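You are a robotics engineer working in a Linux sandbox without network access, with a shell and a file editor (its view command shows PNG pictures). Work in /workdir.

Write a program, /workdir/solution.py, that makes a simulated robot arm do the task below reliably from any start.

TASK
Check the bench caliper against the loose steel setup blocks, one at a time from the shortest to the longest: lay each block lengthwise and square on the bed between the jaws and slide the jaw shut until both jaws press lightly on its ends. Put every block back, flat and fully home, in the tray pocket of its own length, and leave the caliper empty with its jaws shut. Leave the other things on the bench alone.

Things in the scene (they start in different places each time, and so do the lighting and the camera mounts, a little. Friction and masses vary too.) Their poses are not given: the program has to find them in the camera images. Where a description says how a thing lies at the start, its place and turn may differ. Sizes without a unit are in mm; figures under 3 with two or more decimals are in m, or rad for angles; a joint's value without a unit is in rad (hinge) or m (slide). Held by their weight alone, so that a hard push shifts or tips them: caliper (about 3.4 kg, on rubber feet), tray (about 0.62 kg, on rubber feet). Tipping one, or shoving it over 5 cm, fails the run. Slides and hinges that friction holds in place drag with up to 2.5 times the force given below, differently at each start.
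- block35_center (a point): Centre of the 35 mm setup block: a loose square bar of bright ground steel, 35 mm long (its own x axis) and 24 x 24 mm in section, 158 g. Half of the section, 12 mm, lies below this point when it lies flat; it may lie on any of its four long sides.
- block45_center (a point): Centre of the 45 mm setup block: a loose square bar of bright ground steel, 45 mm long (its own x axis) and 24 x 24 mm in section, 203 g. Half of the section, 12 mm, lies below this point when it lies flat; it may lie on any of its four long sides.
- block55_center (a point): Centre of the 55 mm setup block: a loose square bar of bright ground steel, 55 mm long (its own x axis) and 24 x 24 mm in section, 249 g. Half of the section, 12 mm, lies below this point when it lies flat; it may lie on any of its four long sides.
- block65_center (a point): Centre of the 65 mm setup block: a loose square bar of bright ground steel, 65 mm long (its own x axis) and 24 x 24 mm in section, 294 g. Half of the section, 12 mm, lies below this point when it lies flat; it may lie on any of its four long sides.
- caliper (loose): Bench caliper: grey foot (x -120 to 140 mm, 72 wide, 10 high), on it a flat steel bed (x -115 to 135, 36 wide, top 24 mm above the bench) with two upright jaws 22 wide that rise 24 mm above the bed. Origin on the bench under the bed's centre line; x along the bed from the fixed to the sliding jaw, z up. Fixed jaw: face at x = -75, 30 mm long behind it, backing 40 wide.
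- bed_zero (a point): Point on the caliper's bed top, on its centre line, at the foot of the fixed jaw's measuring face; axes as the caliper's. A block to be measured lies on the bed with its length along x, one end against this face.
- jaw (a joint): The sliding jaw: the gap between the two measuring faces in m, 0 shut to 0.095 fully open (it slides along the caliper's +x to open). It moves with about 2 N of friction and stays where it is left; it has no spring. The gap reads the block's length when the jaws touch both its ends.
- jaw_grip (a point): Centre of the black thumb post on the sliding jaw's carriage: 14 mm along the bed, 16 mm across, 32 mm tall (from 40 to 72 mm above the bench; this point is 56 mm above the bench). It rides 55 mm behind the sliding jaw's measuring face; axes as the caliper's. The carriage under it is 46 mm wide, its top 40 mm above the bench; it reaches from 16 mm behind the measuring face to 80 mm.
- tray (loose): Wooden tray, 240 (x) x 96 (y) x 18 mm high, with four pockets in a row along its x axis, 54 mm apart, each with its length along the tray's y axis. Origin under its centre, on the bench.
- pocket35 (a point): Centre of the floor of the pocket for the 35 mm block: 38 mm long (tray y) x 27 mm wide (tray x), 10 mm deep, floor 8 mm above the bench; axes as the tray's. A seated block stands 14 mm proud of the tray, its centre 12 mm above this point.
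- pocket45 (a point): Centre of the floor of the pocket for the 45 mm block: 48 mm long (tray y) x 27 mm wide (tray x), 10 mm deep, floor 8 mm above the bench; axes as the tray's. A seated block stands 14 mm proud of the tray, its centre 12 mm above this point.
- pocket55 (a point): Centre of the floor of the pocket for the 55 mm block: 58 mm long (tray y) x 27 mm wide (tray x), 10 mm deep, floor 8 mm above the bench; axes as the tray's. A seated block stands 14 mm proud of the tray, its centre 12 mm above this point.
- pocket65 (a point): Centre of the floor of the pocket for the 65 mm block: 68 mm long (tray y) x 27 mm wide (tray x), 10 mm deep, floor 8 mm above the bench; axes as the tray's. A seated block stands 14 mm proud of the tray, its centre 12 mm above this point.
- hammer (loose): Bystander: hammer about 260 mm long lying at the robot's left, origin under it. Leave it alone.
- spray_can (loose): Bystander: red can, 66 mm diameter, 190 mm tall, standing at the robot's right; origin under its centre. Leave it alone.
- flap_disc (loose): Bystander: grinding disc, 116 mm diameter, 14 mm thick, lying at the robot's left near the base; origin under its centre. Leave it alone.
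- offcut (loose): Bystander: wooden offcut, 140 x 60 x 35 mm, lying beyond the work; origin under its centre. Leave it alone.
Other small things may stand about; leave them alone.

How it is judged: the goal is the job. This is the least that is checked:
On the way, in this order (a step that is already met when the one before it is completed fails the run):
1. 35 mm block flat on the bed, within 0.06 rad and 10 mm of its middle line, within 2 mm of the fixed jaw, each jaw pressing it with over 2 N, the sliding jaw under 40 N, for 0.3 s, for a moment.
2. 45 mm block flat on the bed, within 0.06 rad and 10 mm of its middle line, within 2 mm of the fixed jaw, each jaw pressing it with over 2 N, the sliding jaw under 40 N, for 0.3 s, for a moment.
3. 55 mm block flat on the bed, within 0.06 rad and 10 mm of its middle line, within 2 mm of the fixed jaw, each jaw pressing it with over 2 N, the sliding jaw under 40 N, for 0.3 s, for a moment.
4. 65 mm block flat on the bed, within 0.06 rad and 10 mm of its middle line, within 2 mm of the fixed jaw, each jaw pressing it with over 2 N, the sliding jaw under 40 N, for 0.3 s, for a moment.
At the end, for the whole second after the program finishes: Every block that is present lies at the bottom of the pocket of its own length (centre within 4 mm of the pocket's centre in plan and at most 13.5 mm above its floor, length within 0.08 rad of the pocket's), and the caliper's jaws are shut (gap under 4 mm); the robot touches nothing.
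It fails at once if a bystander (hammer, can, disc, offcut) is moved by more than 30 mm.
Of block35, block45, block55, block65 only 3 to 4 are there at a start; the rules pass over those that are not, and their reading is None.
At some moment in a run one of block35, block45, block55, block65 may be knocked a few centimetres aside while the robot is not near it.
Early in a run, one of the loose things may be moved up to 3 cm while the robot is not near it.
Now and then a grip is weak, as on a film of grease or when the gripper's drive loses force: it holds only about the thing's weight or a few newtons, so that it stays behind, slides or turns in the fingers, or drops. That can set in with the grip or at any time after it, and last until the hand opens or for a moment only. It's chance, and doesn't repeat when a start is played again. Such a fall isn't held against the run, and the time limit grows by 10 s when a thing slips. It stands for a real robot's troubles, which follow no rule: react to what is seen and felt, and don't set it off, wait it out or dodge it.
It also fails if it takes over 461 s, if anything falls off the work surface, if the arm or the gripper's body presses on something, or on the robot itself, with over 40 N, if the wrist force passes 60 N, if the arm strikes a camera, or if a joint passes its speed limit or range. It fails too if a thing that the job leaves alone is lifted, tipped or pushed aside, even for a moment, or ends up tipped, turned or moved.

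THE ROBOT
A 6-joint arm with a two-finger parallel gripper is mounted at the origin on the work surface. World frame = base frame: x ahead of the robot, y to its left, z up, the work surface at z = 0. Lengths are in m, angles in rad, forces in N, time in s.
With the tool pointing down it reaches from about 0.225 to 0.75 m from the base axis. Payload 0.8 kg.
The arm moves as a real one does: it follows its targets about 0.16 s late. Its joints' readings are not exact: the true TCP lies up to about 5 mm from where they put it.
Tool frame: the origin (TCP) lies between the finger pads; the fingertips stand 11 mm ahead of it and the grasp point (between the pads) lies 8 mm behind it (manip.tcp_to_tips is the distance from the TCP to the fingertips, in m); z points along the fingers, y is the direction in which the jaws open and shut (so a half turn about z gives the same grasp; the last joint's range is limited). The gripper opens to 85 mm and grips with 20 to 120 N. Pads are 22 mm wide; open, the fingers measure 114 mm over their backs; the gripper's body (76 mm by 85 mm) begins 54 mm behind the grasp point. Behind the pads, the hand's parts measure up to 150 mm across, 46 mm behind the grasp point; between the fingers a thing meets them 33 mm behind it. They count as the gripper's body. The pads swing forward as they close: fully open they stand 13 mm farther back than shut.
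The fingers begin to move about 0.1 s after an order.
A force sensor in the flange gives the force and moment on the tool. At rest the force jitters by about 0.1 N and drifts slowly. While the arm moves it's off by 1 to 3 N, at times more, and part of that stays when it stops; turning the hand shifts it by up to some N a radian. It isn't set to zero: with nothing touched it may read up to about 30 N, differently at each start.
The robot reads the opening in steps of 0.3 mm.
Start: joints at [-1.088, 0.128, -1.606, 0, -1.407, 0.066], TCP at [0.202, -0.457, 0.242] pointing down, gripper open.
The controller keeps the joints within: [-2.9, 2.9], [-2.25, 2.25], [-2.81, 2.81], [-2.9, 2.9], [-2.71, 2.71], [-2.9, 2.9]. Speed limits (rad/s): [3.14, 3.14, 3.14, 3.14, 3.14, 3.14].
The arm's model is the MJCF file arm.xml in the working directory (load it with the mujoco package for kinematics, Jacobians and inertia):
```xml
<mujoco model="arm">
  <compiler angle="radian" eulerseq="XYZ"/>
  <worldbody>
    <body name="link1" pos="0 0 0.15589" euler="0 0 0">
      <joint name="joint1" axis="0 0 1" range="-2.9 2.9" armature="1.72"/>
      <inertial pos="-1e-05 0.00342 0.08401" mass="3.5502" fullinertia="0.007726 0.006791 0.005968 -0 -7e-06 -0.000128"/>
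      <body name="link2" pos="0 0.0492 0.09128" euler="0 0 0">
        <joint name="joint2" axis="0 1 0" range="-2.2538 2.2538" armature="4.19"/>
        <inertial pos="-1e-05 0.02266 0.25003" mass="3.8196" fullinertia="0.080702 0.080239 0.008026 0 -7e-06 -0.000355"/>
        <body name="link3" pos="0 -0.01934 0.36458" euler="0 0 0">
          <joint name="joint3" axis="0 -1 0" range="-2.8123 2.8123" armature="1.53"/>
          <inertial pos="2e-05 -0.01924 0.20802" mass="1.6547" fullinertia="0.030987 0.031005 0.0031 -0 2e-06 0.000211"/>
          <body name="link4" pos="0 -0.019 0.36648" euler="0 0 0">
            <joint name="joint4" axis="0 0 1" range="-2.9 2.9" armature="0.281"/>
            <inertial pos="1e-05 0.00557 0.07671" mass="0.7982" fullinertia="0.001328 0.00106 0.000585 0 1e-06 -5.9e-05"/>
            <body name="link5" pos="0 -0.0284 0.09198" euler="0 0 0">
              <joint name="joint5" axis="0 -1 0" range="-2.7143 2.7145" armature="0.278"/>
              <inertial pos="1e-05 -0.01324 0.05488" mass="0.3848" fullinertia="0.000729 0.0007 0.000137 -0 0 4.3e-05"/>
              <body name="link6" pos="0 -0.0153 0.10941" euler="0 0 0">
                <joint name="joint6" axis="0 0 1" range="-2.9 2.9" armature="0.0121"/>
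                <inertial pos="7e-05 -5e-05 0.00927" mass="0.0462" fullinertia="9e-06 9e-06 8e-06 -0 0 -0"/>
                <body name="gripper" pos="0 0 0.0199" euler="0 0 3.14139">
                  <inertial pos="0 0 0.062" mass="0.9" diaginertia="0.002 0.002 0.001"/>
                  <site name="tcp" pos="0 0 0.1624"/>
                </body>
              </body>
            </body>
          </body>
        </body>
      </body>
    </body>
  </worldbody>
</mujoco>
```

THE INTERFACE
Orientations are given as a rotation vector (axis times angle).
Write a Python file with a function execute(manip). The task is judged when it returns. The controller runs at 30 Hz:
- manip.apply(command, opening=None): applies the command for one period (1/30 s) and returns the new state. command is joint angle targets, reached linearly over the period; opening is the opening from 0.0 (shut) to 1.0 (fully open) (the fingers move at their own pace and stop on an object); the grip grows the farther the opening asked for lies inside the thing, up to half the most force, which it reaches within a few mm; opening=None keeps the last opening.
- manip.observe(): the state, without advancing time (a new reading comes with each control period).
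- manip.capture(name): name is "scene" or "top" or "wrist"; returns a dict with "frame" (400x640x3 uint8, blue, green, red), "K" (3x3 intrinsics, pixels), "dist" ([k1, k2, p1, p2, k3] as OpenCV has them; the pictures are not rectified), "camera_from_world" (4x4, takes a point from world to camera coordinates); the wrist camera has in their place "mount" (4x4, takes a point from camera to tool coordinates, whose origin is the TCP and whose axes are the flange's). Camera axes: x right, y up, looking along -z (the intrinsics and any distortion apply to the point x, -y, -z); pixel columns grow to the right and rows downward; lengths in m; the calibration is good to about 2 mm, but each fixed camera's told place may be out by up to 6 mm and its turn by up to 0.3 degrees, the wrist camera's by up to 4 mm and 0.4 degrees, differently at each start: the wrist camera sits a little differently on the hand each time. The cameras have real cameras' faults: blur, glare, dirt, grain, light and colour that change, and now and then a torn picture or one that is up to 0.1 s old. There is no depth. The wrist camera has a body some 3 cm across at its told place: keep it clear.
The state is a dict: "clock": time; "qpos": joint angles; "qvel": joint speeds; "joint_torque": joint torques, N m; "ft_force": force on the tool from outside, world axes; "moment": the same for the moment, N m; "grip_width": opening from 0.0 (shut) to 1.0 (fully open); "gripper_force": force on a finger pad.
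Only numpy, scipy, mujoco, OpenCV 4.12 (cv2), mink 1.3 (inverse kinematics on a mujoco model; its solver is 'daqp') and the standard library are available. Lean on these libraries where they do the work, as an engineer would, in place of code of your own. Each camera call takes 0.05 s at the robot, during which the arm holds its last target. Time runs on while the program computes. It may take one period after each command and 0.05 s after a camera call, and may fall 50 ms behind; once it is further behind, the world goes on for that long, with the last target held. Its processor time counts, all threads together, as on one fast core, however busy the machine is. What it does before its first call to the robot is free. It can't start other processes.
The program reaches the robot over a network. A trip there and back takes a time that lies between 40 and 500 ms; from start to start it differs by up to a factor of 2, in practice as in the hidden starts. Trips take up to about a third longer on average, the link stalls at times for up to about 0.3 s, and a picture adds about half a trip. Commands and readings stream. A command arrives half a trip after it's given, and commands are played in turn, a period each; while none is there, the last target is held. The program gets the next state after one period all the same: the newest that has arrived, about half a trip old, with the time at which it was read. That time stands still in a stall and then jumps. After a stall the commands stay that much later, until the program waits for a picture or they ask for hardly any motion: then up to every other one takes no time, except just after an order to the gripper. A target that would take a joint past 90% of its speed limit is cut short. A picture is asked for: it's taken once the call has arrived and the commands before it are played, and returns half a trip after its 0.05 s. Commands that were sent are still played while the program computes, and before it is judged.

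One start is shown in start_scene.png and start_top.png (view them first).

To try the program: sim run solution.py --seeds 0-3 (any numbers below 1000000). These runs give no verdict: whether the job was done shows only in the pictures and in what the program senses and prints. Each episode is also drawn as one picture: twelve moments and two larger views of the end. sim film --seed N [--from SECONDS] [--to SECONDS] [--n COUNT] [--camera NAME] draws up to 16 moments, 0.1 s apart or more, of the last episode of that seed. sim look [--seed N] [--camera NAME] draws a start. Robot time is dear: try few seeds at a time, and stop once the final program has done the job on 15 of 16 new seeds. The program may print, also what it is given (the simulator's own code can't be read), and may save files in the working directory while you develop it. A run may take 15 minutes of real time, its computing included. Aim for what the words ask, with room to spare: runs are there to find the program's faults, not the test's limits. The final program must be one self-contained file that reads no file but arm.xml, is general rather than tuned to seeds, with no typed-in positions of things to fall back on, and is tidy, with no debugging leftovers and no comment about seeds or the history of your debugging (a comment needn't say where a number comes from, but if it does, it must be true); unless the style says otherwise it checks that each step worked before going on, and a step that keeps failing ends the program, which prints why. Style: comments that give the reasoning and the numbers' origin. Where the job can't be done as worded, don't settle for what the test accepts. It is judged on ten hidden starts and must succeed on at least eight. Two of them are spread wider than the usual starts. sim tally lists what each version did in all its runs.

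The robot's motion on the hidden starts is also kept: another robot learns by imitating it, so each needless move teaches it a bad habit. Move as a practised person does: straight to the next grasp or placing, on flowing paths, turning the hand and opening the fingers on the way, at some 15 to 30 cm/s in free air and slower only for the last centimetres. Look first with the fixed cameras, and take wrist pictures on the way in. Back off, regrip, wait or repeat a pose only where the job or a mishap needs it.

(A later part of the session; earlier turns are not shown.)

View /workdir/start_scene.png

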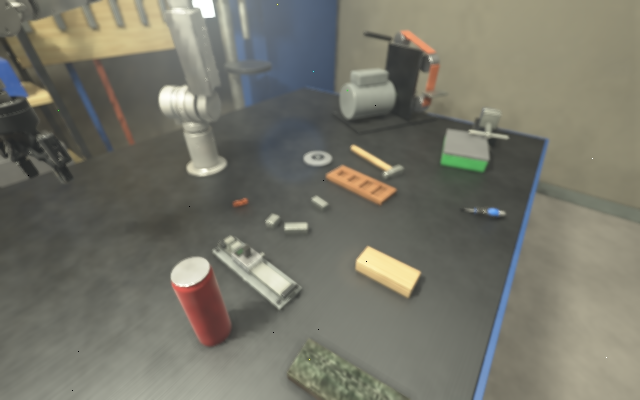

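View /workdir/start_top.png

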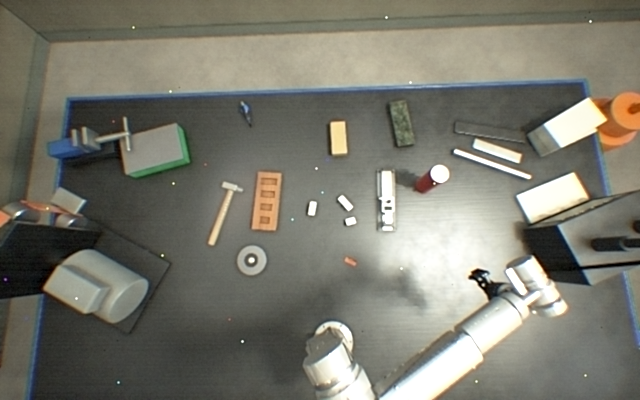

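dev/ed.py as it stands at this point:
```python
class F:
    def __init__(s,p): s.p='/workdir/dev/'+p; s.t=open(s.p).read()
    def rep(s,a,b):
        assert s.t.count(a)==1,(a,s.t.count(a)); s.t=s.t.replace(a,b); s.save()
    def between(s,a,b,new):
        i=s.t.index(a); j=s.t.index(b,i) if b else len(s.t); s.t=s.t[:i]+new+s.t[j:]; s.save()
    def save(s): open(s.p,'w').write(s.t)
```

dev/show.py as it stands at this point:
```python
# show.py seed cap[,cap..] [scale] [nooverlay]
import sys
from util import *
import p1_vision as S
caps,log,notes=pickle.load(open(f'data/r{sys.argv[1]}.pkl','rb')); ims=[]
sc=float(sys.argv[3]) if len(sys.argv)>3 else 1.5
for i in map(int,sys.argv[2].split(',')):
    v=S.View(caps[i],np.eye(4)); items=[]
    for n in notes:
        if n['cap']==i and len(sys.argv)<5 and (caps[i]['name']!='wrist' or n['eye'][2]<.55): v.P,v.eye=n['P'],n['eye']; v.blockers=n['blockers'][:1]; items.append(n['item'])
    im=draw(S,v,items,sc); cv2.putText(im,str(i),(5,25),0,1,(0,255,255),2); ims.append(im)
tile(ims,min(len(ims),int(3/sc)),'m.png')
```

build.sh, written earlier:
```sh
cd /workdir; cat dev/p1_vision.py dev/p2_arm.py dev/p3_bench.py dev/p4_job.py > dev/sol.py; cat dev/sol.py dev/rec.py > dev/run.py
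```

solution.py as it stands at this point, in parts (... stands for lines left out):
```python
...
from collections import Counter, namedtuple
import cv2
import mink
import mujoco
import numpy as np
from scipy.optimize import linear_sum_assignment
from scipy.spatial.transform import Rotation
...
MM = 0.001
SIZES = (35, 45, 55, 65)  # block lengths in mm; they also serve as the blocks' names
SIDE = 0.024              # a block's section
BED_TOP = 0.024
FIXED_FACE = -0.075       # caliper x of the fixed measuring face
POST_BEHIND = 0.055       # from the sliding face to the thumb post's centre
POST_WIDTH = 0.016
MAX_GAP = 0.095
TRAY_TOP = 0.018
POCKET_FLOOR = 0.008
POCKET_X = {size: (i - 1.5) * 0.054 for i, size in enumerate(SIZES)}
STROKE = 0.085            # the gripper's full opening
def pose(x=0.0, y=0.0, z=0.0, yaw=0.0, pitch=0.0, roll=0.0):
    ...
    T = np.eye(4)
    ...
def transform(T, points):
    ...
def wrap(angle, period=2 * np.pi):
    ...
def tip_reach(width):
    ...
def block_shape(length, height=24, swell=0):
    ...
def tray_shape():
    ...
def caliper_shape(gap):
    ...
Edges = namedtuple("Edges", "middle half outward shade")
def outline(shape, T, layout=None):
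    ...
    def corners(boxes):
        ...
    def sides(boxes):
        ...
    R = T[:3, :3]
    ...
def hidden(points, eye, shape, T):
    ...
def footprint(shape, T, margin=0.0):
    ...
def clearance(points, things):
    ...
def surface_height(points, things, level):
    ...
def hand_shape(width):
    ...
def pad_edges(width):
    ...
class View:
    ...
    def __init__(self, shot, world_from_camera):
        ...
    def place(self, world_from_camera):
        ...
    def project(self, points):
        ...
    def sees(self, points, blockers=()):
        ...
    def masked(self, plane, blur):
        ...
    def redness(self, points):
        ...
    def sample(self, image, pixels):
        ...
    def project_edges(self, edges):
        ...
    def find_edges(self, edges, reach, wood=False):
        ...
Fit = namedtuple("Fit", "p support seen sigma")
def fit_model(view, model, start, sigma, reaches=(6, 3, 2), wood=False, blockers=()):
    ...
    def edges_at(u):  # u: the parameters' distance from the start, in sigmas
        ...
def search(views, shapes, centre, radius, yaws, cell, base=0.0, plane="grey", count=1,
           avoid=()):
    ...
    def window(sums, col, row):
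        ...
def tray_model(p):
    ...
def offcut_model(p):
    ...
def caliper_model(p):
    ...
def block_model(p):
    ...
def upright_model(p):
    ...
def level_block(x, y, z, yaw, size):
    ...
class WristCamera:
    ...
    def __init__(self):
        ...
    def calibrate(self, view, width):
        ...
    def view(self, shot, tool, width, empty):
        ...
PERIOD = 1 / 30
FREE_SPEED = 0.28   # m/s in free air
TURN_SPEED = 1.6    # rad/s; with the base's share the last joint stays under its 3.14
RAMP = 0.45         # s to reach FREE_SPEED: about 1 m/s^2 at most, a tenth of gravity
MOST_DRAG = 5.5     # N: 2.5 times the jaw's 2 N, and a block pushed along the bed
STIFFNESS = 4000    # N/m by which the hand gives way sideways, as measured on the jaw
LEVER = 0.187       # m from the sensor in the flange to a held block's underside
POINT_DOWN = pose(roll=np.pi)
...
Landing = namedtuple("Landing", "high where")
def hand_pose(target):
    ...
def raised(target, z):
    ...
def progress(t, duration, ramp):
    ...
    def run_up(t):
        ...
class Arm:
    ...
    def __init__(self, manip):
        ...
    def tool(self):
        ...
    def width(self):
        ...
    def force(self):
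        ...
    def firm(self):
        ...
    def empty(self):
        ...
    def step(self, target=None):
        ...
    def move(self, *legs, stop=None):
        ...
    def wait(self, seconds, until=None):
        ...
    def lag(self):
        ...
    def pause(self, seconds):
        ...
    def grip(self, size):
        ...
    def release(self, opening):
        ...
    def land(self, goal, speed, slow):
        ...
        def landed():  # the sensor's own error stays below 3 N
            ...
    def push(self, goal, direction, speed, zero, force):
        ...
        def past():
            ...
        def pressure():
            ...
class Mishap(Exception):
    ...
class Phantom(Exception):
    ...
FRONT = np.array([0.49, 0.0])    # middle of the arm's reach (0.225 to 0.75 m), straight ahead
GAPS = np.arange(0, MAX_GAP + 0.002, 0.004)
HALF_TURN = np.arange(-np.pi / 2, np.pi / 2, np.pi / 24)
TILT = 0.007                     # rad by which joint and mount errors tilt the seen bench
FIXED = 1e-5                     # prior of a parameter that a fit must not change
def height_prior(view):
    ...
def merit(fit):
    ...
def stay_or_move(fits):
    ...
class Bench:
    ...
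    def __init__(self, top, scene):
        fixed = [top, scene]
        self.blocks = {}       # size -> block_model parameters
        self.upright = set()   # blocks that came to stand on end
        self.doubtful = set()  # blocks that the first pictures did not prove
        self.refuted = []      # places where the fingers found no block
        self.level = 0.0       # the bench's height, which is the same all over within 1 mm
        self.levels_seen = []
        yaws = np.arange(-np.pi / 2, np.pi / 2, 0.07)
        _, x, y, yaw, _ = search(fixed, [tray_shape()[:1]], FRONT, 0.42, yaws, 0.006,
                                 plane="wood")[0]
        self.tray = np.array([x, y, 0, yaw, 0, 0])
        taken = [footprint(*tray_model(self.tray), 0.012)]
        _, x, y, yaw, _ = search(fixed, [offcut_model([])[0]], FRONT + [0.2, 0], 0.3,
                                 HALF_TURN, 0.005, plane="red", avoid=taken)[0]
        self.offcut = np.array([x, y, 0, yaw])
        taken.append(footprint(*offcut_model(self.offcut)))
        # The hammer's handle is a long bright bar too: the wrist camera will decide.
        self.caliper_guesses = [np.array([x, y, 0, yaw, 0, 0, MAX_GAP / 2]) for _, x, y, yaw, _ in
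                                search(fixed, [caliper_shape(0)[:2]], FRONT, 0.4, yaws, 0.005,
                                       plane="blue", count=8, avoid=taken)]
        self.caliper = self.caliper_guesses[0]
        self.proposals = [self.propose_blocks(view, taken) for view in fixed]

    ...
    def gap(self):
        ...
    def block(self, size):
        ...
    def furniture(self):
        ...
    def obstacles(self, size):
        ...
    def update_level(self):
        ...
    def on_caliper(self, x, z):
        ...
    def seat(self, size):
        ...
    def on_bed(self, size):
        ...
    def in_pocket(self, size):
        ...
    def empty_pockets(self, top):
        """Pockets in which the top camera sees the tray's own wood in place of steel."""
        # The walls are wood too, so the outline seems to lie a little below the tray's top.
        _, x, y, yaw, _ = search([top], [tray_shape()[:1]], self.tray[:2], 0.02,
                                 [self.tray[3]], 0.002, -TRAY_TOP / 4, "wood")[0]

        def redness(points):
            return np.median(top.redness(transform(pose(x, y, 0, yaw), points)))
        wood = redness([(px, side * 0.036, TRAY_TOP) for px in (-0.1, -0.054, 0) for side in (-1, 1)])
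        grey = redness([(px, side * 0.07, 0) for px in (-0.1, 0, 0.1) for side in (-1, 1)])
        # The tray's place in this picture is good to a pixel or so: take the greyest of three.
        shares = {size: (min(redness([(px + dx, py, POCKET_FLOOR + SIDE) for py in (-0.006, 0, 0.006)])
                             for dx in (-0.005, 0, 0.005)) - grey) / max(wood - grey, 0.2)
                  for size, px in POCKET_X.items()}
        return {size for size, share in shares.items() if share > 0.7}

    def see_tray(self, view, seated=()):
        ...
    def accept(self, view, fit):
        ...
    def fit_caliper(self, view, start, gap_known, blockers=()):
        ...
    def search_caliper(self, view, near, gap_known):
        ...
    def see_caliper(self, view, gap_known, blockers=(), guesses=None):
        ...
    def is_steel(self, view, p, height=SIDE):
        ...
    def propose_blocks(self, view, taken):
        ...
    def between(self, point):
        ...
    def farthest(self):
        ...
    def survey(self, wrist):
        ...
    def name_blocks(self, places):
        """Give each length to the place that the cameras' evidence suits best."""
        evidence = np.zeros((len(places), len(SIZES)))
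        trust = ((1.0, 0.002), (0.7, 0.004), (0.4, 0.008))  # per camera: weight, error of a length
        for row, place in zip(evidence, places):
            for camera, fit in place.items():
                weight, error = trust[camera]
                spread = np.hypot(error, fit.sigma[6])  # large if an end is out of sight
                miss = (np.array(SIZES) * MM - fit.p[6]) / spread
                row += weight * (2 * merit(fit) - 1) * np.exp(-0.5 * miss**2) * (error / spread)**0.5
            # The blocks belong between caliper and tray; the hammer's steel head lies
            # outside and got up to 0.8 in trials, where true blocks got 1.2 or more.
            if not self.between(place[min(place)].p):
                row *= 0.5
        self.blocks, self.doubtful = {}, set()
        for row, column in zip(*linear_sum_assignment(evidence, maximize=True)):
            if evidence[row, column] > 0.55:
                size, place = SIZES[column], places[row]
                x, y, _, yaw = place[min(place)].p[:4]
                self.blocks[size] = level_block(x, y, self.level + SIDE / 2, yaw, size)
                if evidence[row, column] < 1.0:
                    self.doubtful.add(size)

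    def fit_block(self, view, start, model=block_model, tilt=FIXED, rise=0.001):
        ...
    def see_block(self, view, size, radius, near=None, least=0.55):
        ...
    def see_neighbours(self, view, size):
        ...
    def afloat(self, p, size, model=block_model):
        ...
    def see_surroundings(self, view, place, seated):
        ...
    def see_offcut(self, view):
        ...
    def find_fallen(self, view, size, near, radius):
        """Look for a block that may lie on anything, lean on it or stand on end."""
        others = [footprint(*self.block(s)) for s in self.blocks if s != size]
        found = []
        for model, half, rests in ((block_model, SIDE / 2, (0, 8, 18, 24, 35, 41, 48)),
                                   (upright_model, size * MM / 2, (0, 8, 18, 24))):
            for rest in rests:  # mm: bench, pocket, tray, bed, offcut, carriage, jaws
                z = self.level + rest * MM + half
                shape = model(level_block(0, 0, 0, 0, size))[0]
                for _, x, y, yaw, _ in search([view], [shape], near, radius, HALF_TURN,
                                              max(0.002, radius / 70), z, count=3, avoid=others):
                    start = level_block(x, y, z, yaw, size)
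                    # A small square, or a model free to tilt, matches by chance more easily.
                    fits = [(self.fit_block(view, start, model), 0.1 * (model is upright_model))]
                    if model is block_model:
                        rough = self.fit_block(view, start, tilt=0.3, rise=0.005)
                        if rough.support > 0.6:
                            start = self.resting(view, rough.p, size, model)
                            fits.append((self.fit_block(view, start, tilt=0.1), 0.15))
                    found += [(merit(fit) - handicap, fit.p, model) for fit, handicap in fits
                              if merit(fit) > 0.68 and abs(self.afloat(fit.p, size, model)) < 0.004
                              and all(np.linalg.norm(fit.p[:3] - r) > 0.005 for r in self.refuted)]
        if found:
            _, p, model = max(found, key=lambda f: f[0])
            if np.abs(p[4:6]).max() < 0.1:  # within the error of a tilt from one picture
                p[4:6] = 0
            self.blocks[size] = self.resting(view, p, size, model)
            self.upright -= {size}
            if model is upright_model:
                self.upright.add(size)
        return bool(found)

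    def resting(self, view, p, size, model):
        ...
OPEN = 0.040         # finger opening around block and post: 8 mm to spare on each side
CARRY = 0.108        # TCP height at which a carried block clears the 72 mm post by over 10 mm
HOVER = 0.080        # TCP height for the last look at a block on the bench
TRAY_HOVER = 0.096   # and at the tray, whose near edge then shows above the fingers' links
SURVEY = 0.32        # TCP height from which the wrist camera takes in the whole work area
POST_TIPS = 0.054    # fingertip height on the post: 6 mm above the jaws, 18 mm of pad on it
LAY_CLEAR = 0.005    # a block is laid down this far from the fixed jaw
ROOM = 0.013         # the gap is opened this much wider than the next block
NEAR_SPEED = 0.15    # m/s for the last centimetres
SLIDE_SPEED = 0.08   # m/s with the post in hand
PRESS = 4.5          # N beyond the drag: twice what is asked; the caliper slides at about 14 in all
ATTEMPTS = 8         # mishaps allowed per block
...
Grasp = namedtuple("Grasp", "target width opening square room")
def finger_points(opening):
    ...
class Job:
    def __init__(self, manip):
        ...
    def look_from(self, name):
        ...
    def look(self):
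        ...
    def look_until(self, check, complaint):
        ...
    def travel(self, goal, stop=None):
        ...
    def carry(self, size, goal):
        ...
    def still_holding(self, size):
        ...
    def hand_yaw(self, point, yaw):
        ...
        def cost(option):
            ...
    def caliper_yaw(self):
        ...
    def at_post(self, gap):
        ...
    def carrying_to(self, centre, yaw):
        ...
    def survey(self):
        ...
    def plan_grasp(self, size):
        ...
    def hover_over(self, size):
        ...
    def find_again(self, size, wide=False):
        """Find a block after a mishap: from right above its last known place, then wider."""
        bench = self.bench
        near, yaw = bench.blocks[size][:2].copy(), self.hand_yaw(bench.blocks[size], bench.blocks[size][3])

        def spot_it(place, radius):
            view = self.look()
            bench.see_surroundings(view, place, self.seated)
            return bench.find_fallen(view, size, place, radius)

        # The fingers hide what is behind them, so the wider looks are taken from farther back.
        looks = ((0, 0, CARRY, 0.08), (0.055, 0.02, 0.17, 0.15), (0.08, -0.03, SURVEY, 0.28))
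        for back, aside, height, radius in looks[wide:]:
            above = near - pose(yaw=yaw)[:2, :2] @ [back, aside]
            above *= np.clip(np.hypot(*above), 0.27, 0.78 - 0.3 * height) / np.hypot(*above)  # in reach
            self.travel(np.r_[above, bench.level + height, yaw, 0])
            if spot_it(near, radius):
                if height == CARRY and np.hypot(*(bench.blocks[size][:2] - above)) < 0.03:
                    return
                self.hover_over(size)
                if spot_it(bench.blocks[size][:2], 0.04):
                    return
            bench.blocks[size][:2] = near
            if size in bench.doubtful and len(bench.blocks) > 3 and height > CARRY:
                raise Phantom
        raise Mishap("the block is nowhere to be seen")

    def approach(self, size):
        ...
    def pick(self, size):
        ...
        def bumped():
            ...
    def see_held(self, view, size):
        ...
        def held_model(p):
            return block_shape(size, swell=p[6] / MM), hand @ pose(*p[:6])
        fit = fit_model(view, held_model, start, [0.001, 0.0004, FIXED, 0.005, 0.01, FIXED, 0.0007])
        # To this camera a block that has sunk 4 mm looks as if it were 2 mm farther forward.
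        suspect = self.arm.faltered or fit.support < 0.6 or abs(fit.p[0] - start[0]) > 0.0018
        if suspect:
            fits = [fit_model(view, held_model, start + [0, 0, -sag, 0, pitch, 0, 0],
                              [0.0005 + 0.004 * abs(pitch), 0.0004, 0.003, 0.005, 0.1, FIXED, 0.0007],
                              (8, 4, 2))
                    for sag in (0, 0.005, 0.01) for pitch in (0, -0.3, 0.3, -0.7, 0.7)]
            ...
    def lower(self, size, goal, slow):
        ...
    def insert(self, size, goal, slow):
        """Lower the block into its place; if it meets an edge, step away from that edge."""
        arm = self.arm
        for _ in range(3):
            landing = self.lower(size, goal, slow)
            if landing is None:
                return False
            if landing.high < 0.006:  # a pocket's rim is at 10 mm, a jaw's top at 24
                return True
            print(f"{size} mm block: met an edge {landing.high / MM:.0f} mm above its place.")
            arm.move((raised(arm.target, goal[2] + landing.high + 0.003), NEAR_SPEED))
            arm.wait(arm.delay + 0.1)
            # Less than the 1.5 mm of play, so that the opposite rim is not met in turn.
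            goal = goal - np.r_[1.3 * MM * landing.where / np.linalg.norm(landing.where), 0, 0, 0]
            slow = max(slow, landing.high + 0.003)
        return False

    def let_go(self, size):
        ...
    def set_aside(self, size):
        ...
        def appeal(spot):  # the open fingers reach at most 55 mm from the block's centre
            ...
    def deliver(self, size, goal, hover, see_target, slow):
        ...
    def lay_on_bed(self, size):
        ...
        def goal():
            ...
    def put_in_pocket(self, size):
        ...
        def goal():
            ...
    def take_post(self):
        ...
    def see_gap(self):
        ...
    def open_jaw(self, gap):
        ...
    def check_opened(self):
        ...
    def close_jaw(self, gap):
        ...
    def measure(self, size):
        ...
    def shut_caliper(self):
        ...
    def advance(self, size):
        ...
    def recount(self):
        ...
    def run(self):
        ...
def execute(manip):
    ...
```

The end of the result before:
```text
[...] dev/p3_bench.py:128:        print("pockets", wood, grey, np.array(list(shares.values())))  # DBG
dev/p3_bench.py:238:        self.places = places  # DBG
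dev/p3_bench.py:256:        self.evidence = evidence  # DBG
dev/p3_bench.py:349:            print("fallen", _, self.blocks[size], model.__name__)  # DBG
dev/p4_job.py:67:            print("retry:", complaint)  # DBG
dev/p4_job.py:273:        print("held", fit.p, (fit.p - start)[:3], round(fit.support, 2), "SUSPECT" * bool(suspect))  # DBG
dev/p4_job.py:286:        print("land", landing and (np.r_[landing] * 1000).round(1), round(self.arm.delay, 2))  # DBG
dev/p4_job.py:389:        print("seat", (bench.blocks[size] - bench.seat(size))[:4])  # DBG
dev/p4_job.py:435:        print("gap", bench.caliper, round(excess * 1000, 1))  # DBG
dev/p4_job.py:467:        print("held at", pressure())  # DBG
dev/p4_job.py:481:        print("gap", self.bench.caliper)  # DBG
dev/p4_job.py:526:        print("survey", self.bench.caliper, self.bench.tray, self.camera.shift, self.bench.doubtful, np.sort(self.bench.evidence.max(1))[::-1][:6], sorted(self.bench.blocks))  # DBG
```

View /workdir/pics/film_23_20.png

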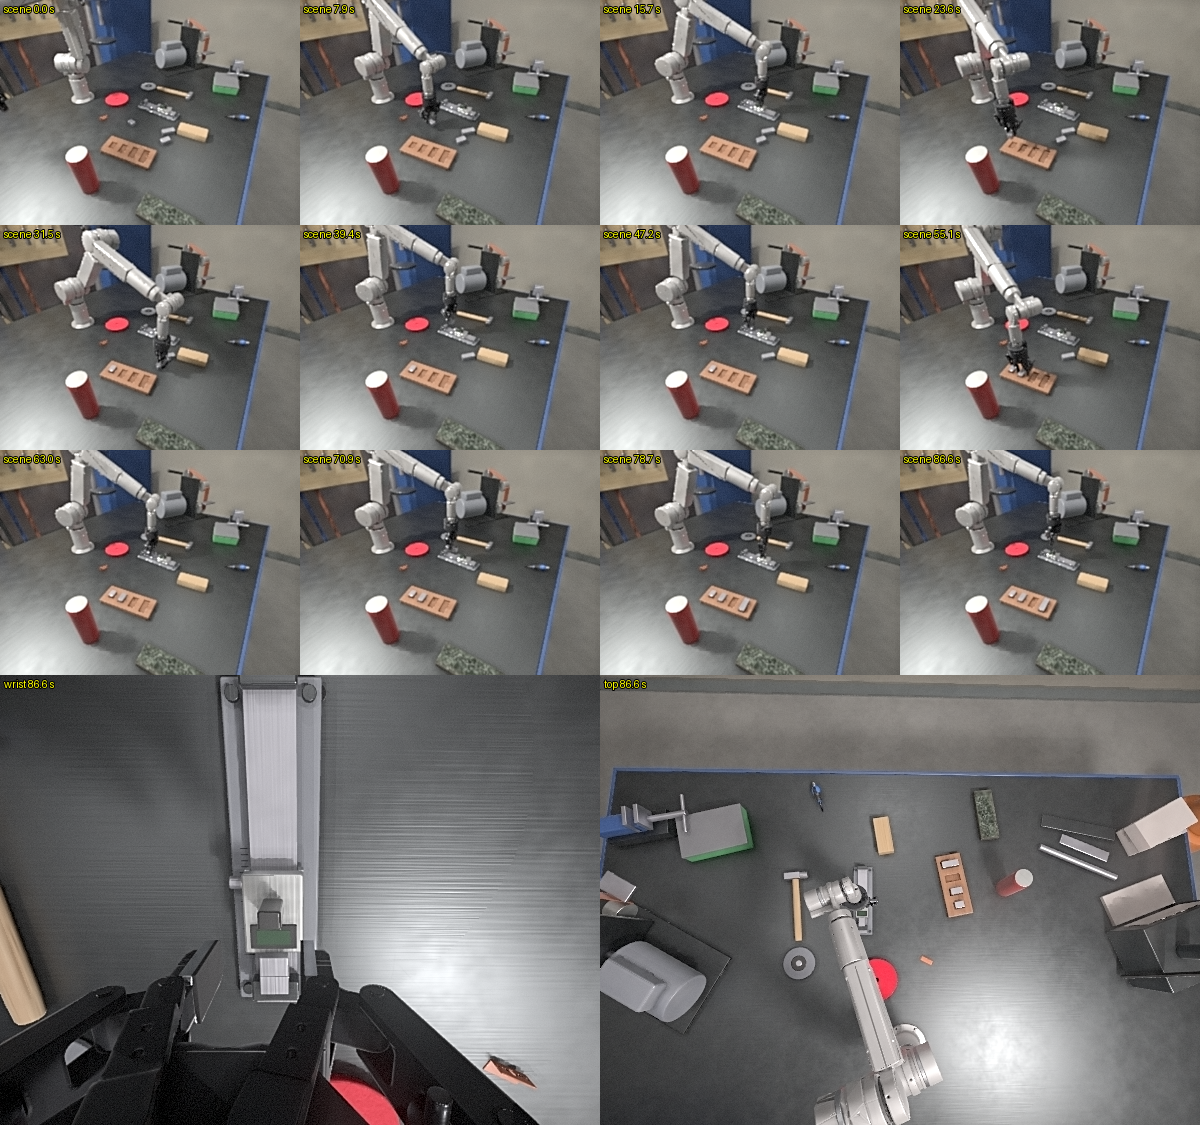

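```bash
cd /workdir/dev && sed -i '/print("pockets", wood/d' p3_bench.py && python - <<'P'
from ed import F
f=F('p3_bench.py')
f.rep('''        wood = redness([(px, side * 0.036, TRAY_TOP) for px in (-0.1, -0.054, 0) for side in (-1, 1)])
        grey = redness([(px, side * 0.07, 0) for px in (-0.1, 0, 0.1) for side in (-1, 1)])
        # The tray's place in this picture is good to a pixel or so: take the greyest of three.
        shares = {size: (min(redness([(px + dx, py, POCKET_FLOOR + SIDE) for py in (-0.006, 0, 0.006)])
                             for dx in (-0.005, 0, 0.005)) - grey) / max(wood - grey, 0.2)
                  for size, px in POCKET_X.items()}
        return {size for size, share in shares.items() if share > 0.7}
''','''
        def filling(px):  # the tray's place is good to a pixel or so: take the greyest of three
            return min(redness([(px + dx, py, POCKET_FLOOR + SIDE) for py in (-0.006, 0, 0.006)])
                       for dx in (-0.005, 0, 0.005))
        wood = redness([(px, py, TRAY_TOP) for px in (-0.1, -0.054, 0) for py in (-0.036, 0.036)])
        grey = redness([(px, py, 0) for px in (-0.1, 0, 0.1) for py in (-0.07, 0.07)])
        return {size for size, px in POCKET_X.items()
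                if filling(px) - grey > 0.7 * max(wood - grey, 0.2)}
''')
f.rep('''                row += weight * (2 * merit(fit) - 1) * np.exp(-0.5 * miss**2) * (error / spread)**0.5
''','''                likeness = np.exp(-0.5 * miss**2) * (error / spread)**0.5
                row += weight * (2 * merit(fit) - 1) * likeness
''')
f=F('p4_job.py')
f.rep('''        near, yaw = bench.blocks[size][:2].copy(), self.hand_yaw(bench.blocks[size], bench.blocks[size][3])
''','''        near = bench.blocks[size][:2].copy()
        yaw = self.hand_yaw(near, bench.blocks[size][3])
''')
f.rep('''            above *= np.clip(np.hypot(*above), 0.27, 0.78 - 0.3 * height) / np.hypot(*above)  # in reach
''','''            out = np.hypot(*above)
            above *= np.clip(out, 0.27, 0.78 - 0.3 * height) / out  # the reach shrinks with height
''')
f.rep('''                              [0.0005 + 0.004 * abs(pitch), 0.0004, 0.003, 0.005, 0.1, FIXED, 0.0007],
                              (8, 4, 2))
''','''                              [0.0005 + 0.004 * abs(pitch), 0.0004, 0.003,
                               0.005, 0.1, FIXED, 0.0007], (8, 4, 2))
''')
f.rep('''            goal = goal - np.r_[1.3 * MM * landing.where / np.linalg.norm(landing.where), 0, 0, 0]
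''','''            toward_edge = landing.where / (np.linalg.norm(landing.where) + 1e-9)
            goal = goal - np.r_[1.3 * MM * toward_edge, 0, 0, 0]
''')
P
cd .. && sh dev/build.sh && awk 'length>100' solution.py; python -m pyflakes solution.py; cat dev/t4.py; grep survey dev/last.txt | cut -c150-
```

```text
# offline survey on recordings
import sys
from util import *
import sol as S
from sol import *
class Dummy:
    def observe(s): return dict(qpos=np.zeros(6))
A=Arm(Dummy())
def wv(cam,c,empty=True):
    A.state=c['state']; return cam.view(c,A.tool,A.width,empty)
if __name__=='__main__':
  for n in sys.argv[1:]:
    caps=pickle.load(open(f'data/{n}.pkl','rb'))[0]
    t=time.process_time()
    b=Bench(*[View(c,np.linalg.inv(c['camera_from_world'])) for c in caps[:2]]); t1=time.process_time()
    print(n,'tray',b.tray[[0,1,3]],'off',b.offcut,'cal',np.array(b.caliper_guesses)[:3,:4].round(3).tolist())
    ok=b.survey(wv(WristCamera(),caps[7 if n[0]=='s' else 2])); print(' ',ok,b.caliper,b.tray,round(t1-t,2),round(time.process_time()-t1,2),sorted(b.blocks),b.doubtful)
    if hasattr(b,'places'):
      for i in np.argsort(-b.evidence.max(1))[:6]: print('    ',b.evidence[i].round(2),next(iter(b.places[i].values())).p[:2],{k:(round(float(f.p[6])*1000,1),round(float(f.support),2),round(float(f.seen),2)) for k,f in b.places[i].items()})
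033] set() [1.9606 1.8522 1.8214 0.5512 0.2341 0.1898] [35, 45, 65]
   ] set() [1.8597 1.8047 1.7907 0.2272 0.1156 0.076 ] [35, 55, 65]
```

```bash
cd /workdir && python dev/t4.py r20 r21; python dev/show.py 20 0,2
```

View /workdir/m.png

```text
r20 tray [ 0.5924 -0.1949  0.1792] off [0.7807 0.0775 0.     0.1309] cal [[0.51, 0.154, 0.0, -0.031], [0.491, 0.403, 0.0, 0.109], [0.54, 0.154, 0.0, -0.031]]
  True [ 0.5215  0.1586 -0.      0.0162 -0.0037  0.0015  0.0831] [ 0.5942 -0.1904  0.      0.1999 -0.0051 -0.0057] 1.44 0.62 [35, 45, 65] set()
     [0.19 1.96 0.26 0.02] [ 0.7012 -0.0417] {0: (45.1, 0.99, 1.0), 1: (45.4, 0.99, 1.0), 2: (45.9, 0.96, 1.0)}
     [1.85 0.3  0.05 0.  ] [ 0.4802 -0.0311] {0: (34.6, 0.99, 1.0), 1: (35.1, 0.98, 1.0), 2: (38.7, 0.91, 1.0)}
     [0.   0.02 0.2  1.82] [0.6805 0.0222] {0: (66.1, 0.99, 1.0), 1: (65.7, 0.99, 1.0), 2: (65.2, 0.95, 1.0)}
     [0.55 0.04 0.   0.  ] [0.6256 0.3755] {0: (34.4, 0.81, 1.0), 1: (33.9, 0.79, 1.0), 2: (30.1, 0.76, 1.0)}
     [0.23 0.07 0.02 0.  ] [0.6166 0.4373] {1: (31.5, 0.82, 1.0), 2: (38.1, 0.72, 1.0)}
     [0.05 0.19 0.18 0.04] [0.6429 0.1102] {2: (49.8, 0.79, 1.0)}
r21 tray [ 0.4784  0.2151 -0.1708] off [ 0.8007  0.0191  0.     -0.3927] cal [[0.49, -0.233, 0.0, -0.171], [0.52, -0.239, 0.0, -0.171], [0.599, -0.252, 0.0, -0.171]]
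  True [ 0.4998 -0.2416  0.     -0.1615 -0.0038 -0.0148  0.0212] [ 0.4924  0.2128  0.     -0.1428 -0.0013  0.0078] 1.12 0.54 [35, 55, 65] set()
     [0.02 0.2  1.86 0.24] [ 0.5864 -0.0615] {0: (55.5, 0.99, 1.0), 1: (56.3, 0.98, 1.0), 2: (54.5, 0.92, 1.0)}
     [1.8  0.3  0.05 0.  ] [0.4713 0.062 ] {0: (34.6, 0.99, 1.0), 1: (35.5, 0.96, 1.0), 2: (39.0, 0.88, 1.0)}
     [0.   0.   0.09 1.79] [0.5965 0.0301] {0: (65.1, 0.99, 1.0), 1: (65.2, 0.95, 1.0), 2: (70.9, 0.89, 1.0)}
     [0.08 0.23 0.15 0.02] [0.6562 0.1488] {2: (47.3, 0.8, 1.0)}
     [0.08 0.12 0.   0.  ] [0.3046 0.3668] {0: (21.7, 0.58, 1.0), 1: (40.9, 0.77, 1.0)}
     [0.   0.   0.   0.08] [0.5774 0.0416] {0: (64.8, 0.55, 1.0)}
```

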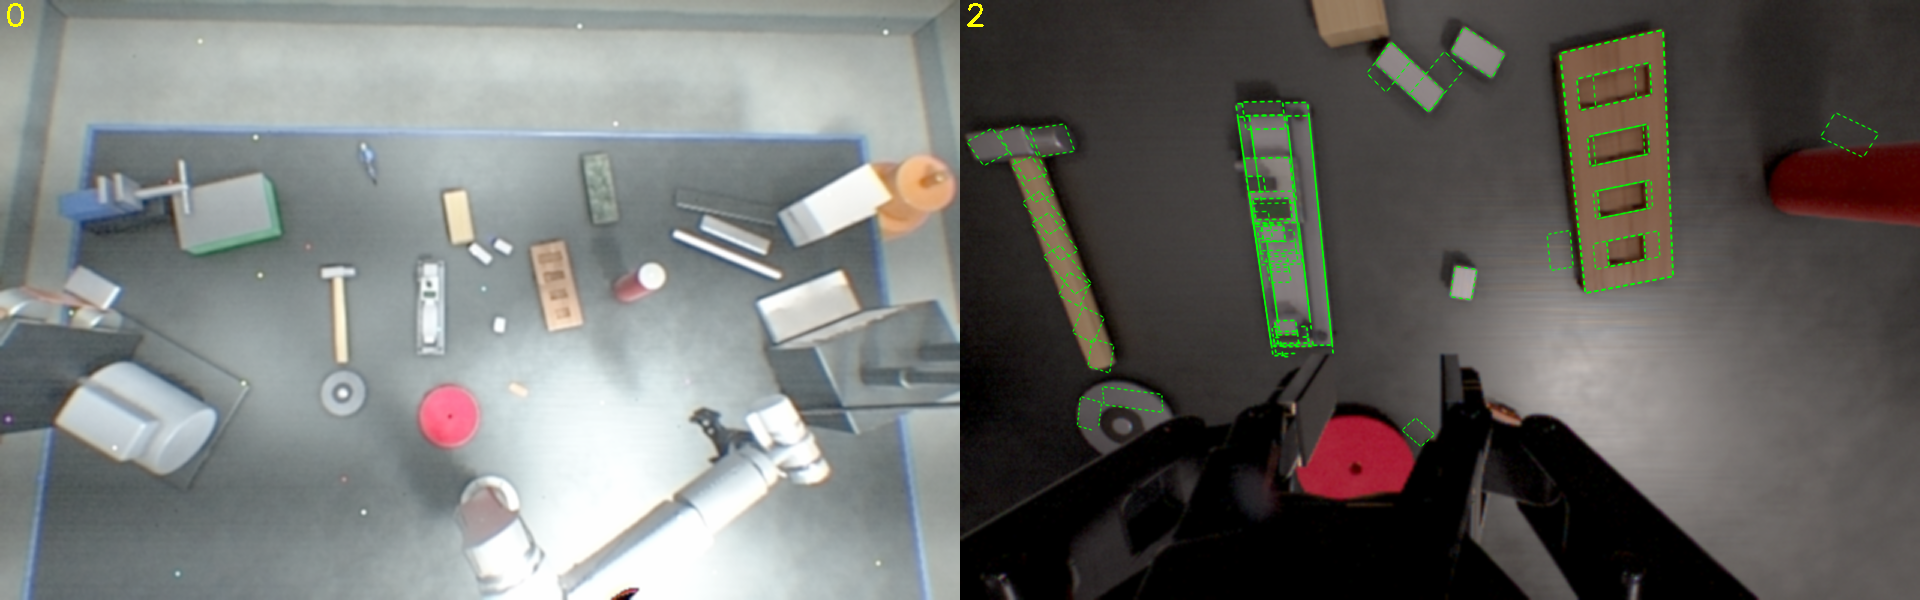

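```bash
cd /workdir/dev && python - <<'P'
from ed import F
f=F('p3_bench.py')
f.rep('''            # The blocks belong between caliper and tray; the hammer's steel head lies
            # outside and got up to 0.8 in trials, where true blocks got 1.2 or more.
            if not self.between(place[min(place)].p):
                row *= 0.5
''','''            # The blocks belong between caliper and tray. Outside, it takes 1.55 to pass: an
            # end of the hammer's steel head measured up to 1.1, a clearly seen block about 1.8.
            if not self.between(place[min(place)].p):
                if 0.4 < row.max() < 1.55:
                    self.lookalikes.append(footprint(*block_model(place[min(place)].p), 0.015))
                row *= 0.55 / 1.55
''')
f.rep('''        self.refuted = []      # places where the fingers found no block
''','''        self.refuted = []      # places where the fingers found no block
        self.lookalikes = []   # outlines around things that might be mistaken for a block
''')
f.rep('''        others = [footprint(*self.block(s)) for s in self.blocks if s != size]
''','''        others = self.lookalikes + [footprint(*self.block(s)) for s in self.blocks if s != size]
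''')
P
cd .. && sh dev/build.sh && awk 'length>100' solution.py; python -m pyflakes solution.py; ls data; python dev/t4.py $(ls data | grep '^r[0-9]*.pkl' | sed 's/.pkl//') | grep -A4 '^  [TF]' | cut -c1-60,130-220 | grep -v '^--'
```

```text
r0.pkl
r1.pkl
r11.pkl
r12.pkl
r2.pkl
r20.pkl
r21.pkl
r3.pkl
r4.pkl
r5.pkl
r6.pkl
r7.pkl
r8.pkl
r9.pkl
sv_10.pkl
sv_11.pkl
sv_12.pkl
sv_8.pkl
sv_9.pkl
  True [ 0.5686 -0.2241  0.     -0.188  -0.0068  0.0029  0.0 45, 55, 65] set()
     [0.   0.   0.06 1.61] [ 0.676  -0.0302] {0: (64.8, 0.99
     [0.07 1.57 0.04 0.  ] [0.6048 0.0284] {0: (44.6, 0.99, 
     [0.   0.03 1.54 0.09] [ 0.52   -0.0294] {0: (55.4, 0.99
     [1.32 0.05 0.   0.  ] [0.4572 0.0427] {0: (34.9, 0.91, 
  True [0.6458 0.1904 0.     0.1877 0.0001 0.0059 0.0183] [ ] set()
     [0.   0.   0.11 1.75] [0.5355 0.0585] {0: (65.0, 0.99, 
     [1.69 0.48 0.07 0.  ] [0.6198 0.0491] {0: (35.6, 0.99, 
     [0.07 1.52 0.04 0.  ] [ 0.5238 -0.0635] {0: (44.2, 0.99
     [0.01 0.09 0.19 0.1 ] [0.7454 0.1586] {2: (55.2, 0.75, 
  True [ 0.4459 -0.26    0.     -0.1831 -0.0098 -0.0109  0.0 45, 55, 65] set()
     [0.   0.1  1.82 0.36] [0.5839 0.0526] {0: (54.8, 0.99, 
     [0.15 1.78 0.3  0.03] [ 0.5644 -0.1205] {0: (44.6, 0.99
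     [0.   0.01 0.14 1.61] [ 0.5089 -0.0238] {0: (64.6, 0.99
     [1.27 0.18 0.02 0.  ] [ 0.4373 -0.0769] {0: (35.4, 0.99
  True [ 0.5995  0.2293  0.     -0.1235 -0.0031  0.0042  0.0 45, 55, 65] set()
     [0.   0.02 0.25 1.88] [0.5904 0.0672] {0: (64.6, 0.98, 
     [0.02 0.2  1.86 0.16] [0.7096 0.0284] {0: (54.9, 0.99, 
     [1.85 0.37 0.08 0.01] [0.5166 0.1284] {0: (34.8, 0.99, 
     [0.06 1.67 0.43 0.17] [0.476  0.0631] {0: (46.0, 0.99, 
  True [ 0.6611 -0.1472  0.      0.1393 -0.0071 -0.0081  0.0 45, 65] set()
     [0.2  1.89 0.24 0.02] [0.6809 0.011 ] {0: (45.7, 0.99, 
     [1.88 0.25 0.03 0.  ] [ 0.5002 -0.0377] {0: (35.1, 0.99
     [0.   0.02 0.21 1.87] [0.5623 0.0505] {0: (65.5, 0.99, 
     [0.25 0.   0.   0.  ] [0.6476 0.4294] {0: (34.5, 0.9, 0
  True [ 0.5215  0.1586 -0.      0.0162 -0.0037  0.0015  0.0 45, 65] set()
     [0.19 1.96 0.26 0.02] [ 0.7012 -0.0417] {0: (45.1, 0.99
     [1.85 0.3  0.05 0.  ] [ 0.4802 -0.0311] {0: (34.6, 0.99
     [0.   0.02 0.2  1.82] [0.6805 0.0222] {0: (66.1, 0.99, 
     [0.39 0.03 0.   0.  ] [0.6256 0.3755] {0: (34.4, 0.81, 
  True [ 0.4998 -0.2416  0.     -0.1615 -0.0038 -0.0148  0.0 55, 65] set()
     [0.02 0.2  1.86 0.24] [ 0.5864 -0.0615] {0: (55.5, 0.99
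     [1.8  0.3  0.05 0.  ] [0.4713 0.062 ] {0: (34.6, 0.99, 
     [0.   0.   0.09 1.79] [0.5965 0.0301] {0: (65.1, 0.99, 
     [0.08 0.23 0.15 0.02] [0.6562 0.1488] {2: (47.3, 0.8, 1
  True [ 0.5528  0.3124  0.      0.0423 -0.003   0.0026  0.045, 55, 65] set()
     [0.   0.01 0.2  1.95] [0.5902 0.0484] {0: (64.9, 0.99, 
     [0.01 0.14 1.94 0.34] [ 0.6561 -0.0448] {0: (54.8, 0.99
     [1.86 0.35 0.07 0.  ] [0.5051 0.0056] {0: (34.6, 0.99, 
     [0.13 1.77 0.36 0.03] [0.6683 0.1501] {0: (45.2, 0.98, 
  True [ 0.5848 -0.213   0.     -0.1614 -0.0025 -0.0009  0.045, 55, 65] set()
     [0.02 0.22 1.91 0.19] [ 0.5327 -0.022 ] {0: (55.2, 0.99
     [1.9  0.32 0.03 0.  ] [ 0.6891 -0.03  ] {0: (35.6, 0.99
     [0.   0.01 0.12 1.86] [0.4515 0.0447] {0: (64.6, 0.98, 
     [0.29 1.81 0.21 0.03] [0.6113 0.0245] {0: (44.5, 0.99, 
  True [ 0.5845  0.197  -0.     -0.0823  0.0025 -0.0002  0.0 45, 55, 65] set()
     [0.   0.01 0.13 1.77] [ 0.5709 -0.1187] {0: (65.8, 0.98
     [0.   0.1  1.71 0.15] [0.4325 0.089 ] {0: (55.2, 0.99, 
     [0.06 1.59 0.05 0.  ] [ 0.6806 -0.0446] {0: (44.8, 0.99
     [1.58 0.05 0.   0.  ] [0.6173 0.0327] {0: (35.0, 0.99, 
  True [ 0.5825 -0.3003  0.     -0.0467 -0.0015 -0.0036  0.0 45, 55, 65] set()
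     [0.   0.01 0.18 1.96] [ 0.6808 -0.0616] {0: (64.9, 0.99
     [0.01 0.18 1.94 0.29] [ 0.6285 -0.1389] {0: (54.9, 0.99
     [0.16 1.84 0.23 0.02] [ 0.463  -0.0105] {0: (45.2, 0.98
     [1.75 0.35 0.08 0.01] [0.4543 0.1067] {0: (34.4, 0.99, 
  True [ 0.4753  0.2696  0.     -0.0978  0.0031  0.0033  0.045, 55, 65] set()
     [0.   0.14 1.92 0.34] [ 0.6552 -0.0976] {0: (54.8, 0.99
     [0.16 1.81 0.15 0.01] [ 0.4421 -0.0792] {0: (44.8, 0.99
     [0.   0.   0.17 1.81] [0.4512 0.0506] {0: (64.3, 0.99, 
     [1.8  0.25 0.02 0.  ] [0.5987 0.0992] {0: (35.2, 0.99, 
  True [ 0.6055 -0.2379  0.      0.118  -0.006  -0.0094  0.0 45, 65] set()
     [0.   0.01 0.2  1.94] [ 0.6856 -0.1098] {0: (64.5, 0.99
     [1.73 0.33 0.08 0.01] [0.4784 0.0135] {0: (34.3, 0.99, 
     [0.07 1.7  0.21 0.03] [ 0.4487 -0.0675] {0: (44.7, 0.99
     [0.17 0.02 0.   0.  ] [ 0.7046 -0.1247] {0: (66.6, 0.5,
  True [ 0.5703  0.2905 -0.      0.1161 -0.0054  0.0021  0.0 45, 55, 65] set()
     [0.07 1.53 0.04 0.  ] [ 0.7233 -0.0638] {0: (44.5, 0.99
     [1.52 0.26 0.13 0.03] [0.463  0.0615] {0: (35.0, 0.99, 
     [0.   0.   0.02 1.47] [0.5213 0.1252] {0: (65.2, 0.99, 
     [0.14 0.11 1.46 0.12] [0.6066 0.0041] {0: (54.7, 0.99,
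```

```bash
cd /workdir && sim run solution.py --seeds 100-103 2>&1 | tee -a dev/final.txt
```

```text
seed 100: ran (148.87 s, 1.51 s of it while the program computed)
  peaks (forces smoothed over 0.04 s; joint_speed as a share of its limit): {'wrist_N': 13.87, 'joint_speed': 0.59}
  printed:
    35 mm block: pressed between the jaws with 4.8 N.
    35 mm block: the block turned or slid in the fingers.
    45 mm block: pressed between the jaws with 4.5 N.
    55 mm block: pressed between the jaws with 4.9 N.
    65 mm block: it has been moved.
    65 mm block: pressed between the jaws with 4.6 N.
    65 mm block: the block is not fully home.
    Checked and put away: [35, 45, 55, 65] mm. The caliper is shut.
seed 101: ran (103.8 s, 1.59 s of it while the program computed)
  peaks (forces smoothed over 0.04 s; joint_speed as a share of its limit): {'wrist_N': 15.35, 'joint_speed': 0.63}
  printed:
    35 mm block: pressed between the jaws with 5.0 N.
    35 mm block: the block slipped out of the fingers.
    35 mm block: the block lay awkwardly and was moved into the open.
    55 mm block: pressed between the jaws with 4.7 N.
    65 mm block: pressed between the jaws with 4.9 N.
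    Checked and put away: [35, 55, 65] mm. The caliper is shut.
seed 102: ran (95.23 s, 1.48 s of it while the program computed)
  peaks (forces smoothed over 0.04 s; joint_speed as a share of its limit): {'wrist_N': 17.97, 'joint_speed': 0.65}
  printed:
    35 mm block: pressed between the jaws with 5.1 N.
    45 mm block: it has been moved.
    45 mm block: pressed between the jaws with 7.7 N.
    55 mm block: the block turned or slid in the fingers.
    55 mm block: the grip went weak, so the block was put down.
    55 mm block: pressed between the jaws with 6.5 N.
    Checked and put away: [35, 45, 55] mm. The caliper is shut.
seed 103: ran (95.32 s, 1.39 s of it while the program computed)
  peaks (forces smoothed over 0.04 s; joint_speed as a share of its limit): {'wrist_N': 11.37, 'joint_speed': 0.57}
  printed:
    35 mm block: the block slipped out of the fingers.
    35 mm block: pressed between the jaws with 4.4 N.
    55 mm block: it has been moved.
    55 mm block: pressed between the jaws with 5.1 N.
    65 mm block: pressed between the jaws with 4.7 N.
    Checked and put away: [35, 55, 65] mm. The caliper is shut.
seed 100 drawn, picture: /workdir/pics/film_27_100.png
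seed 101 drawn, picture: /workdir/pics/film_27_101.png
seed 102 drawn, picture: /workdir/pics/film_27_102.png
seed 103 drawn, picture: /workdir/pics/film_27_103.png
4 run
```

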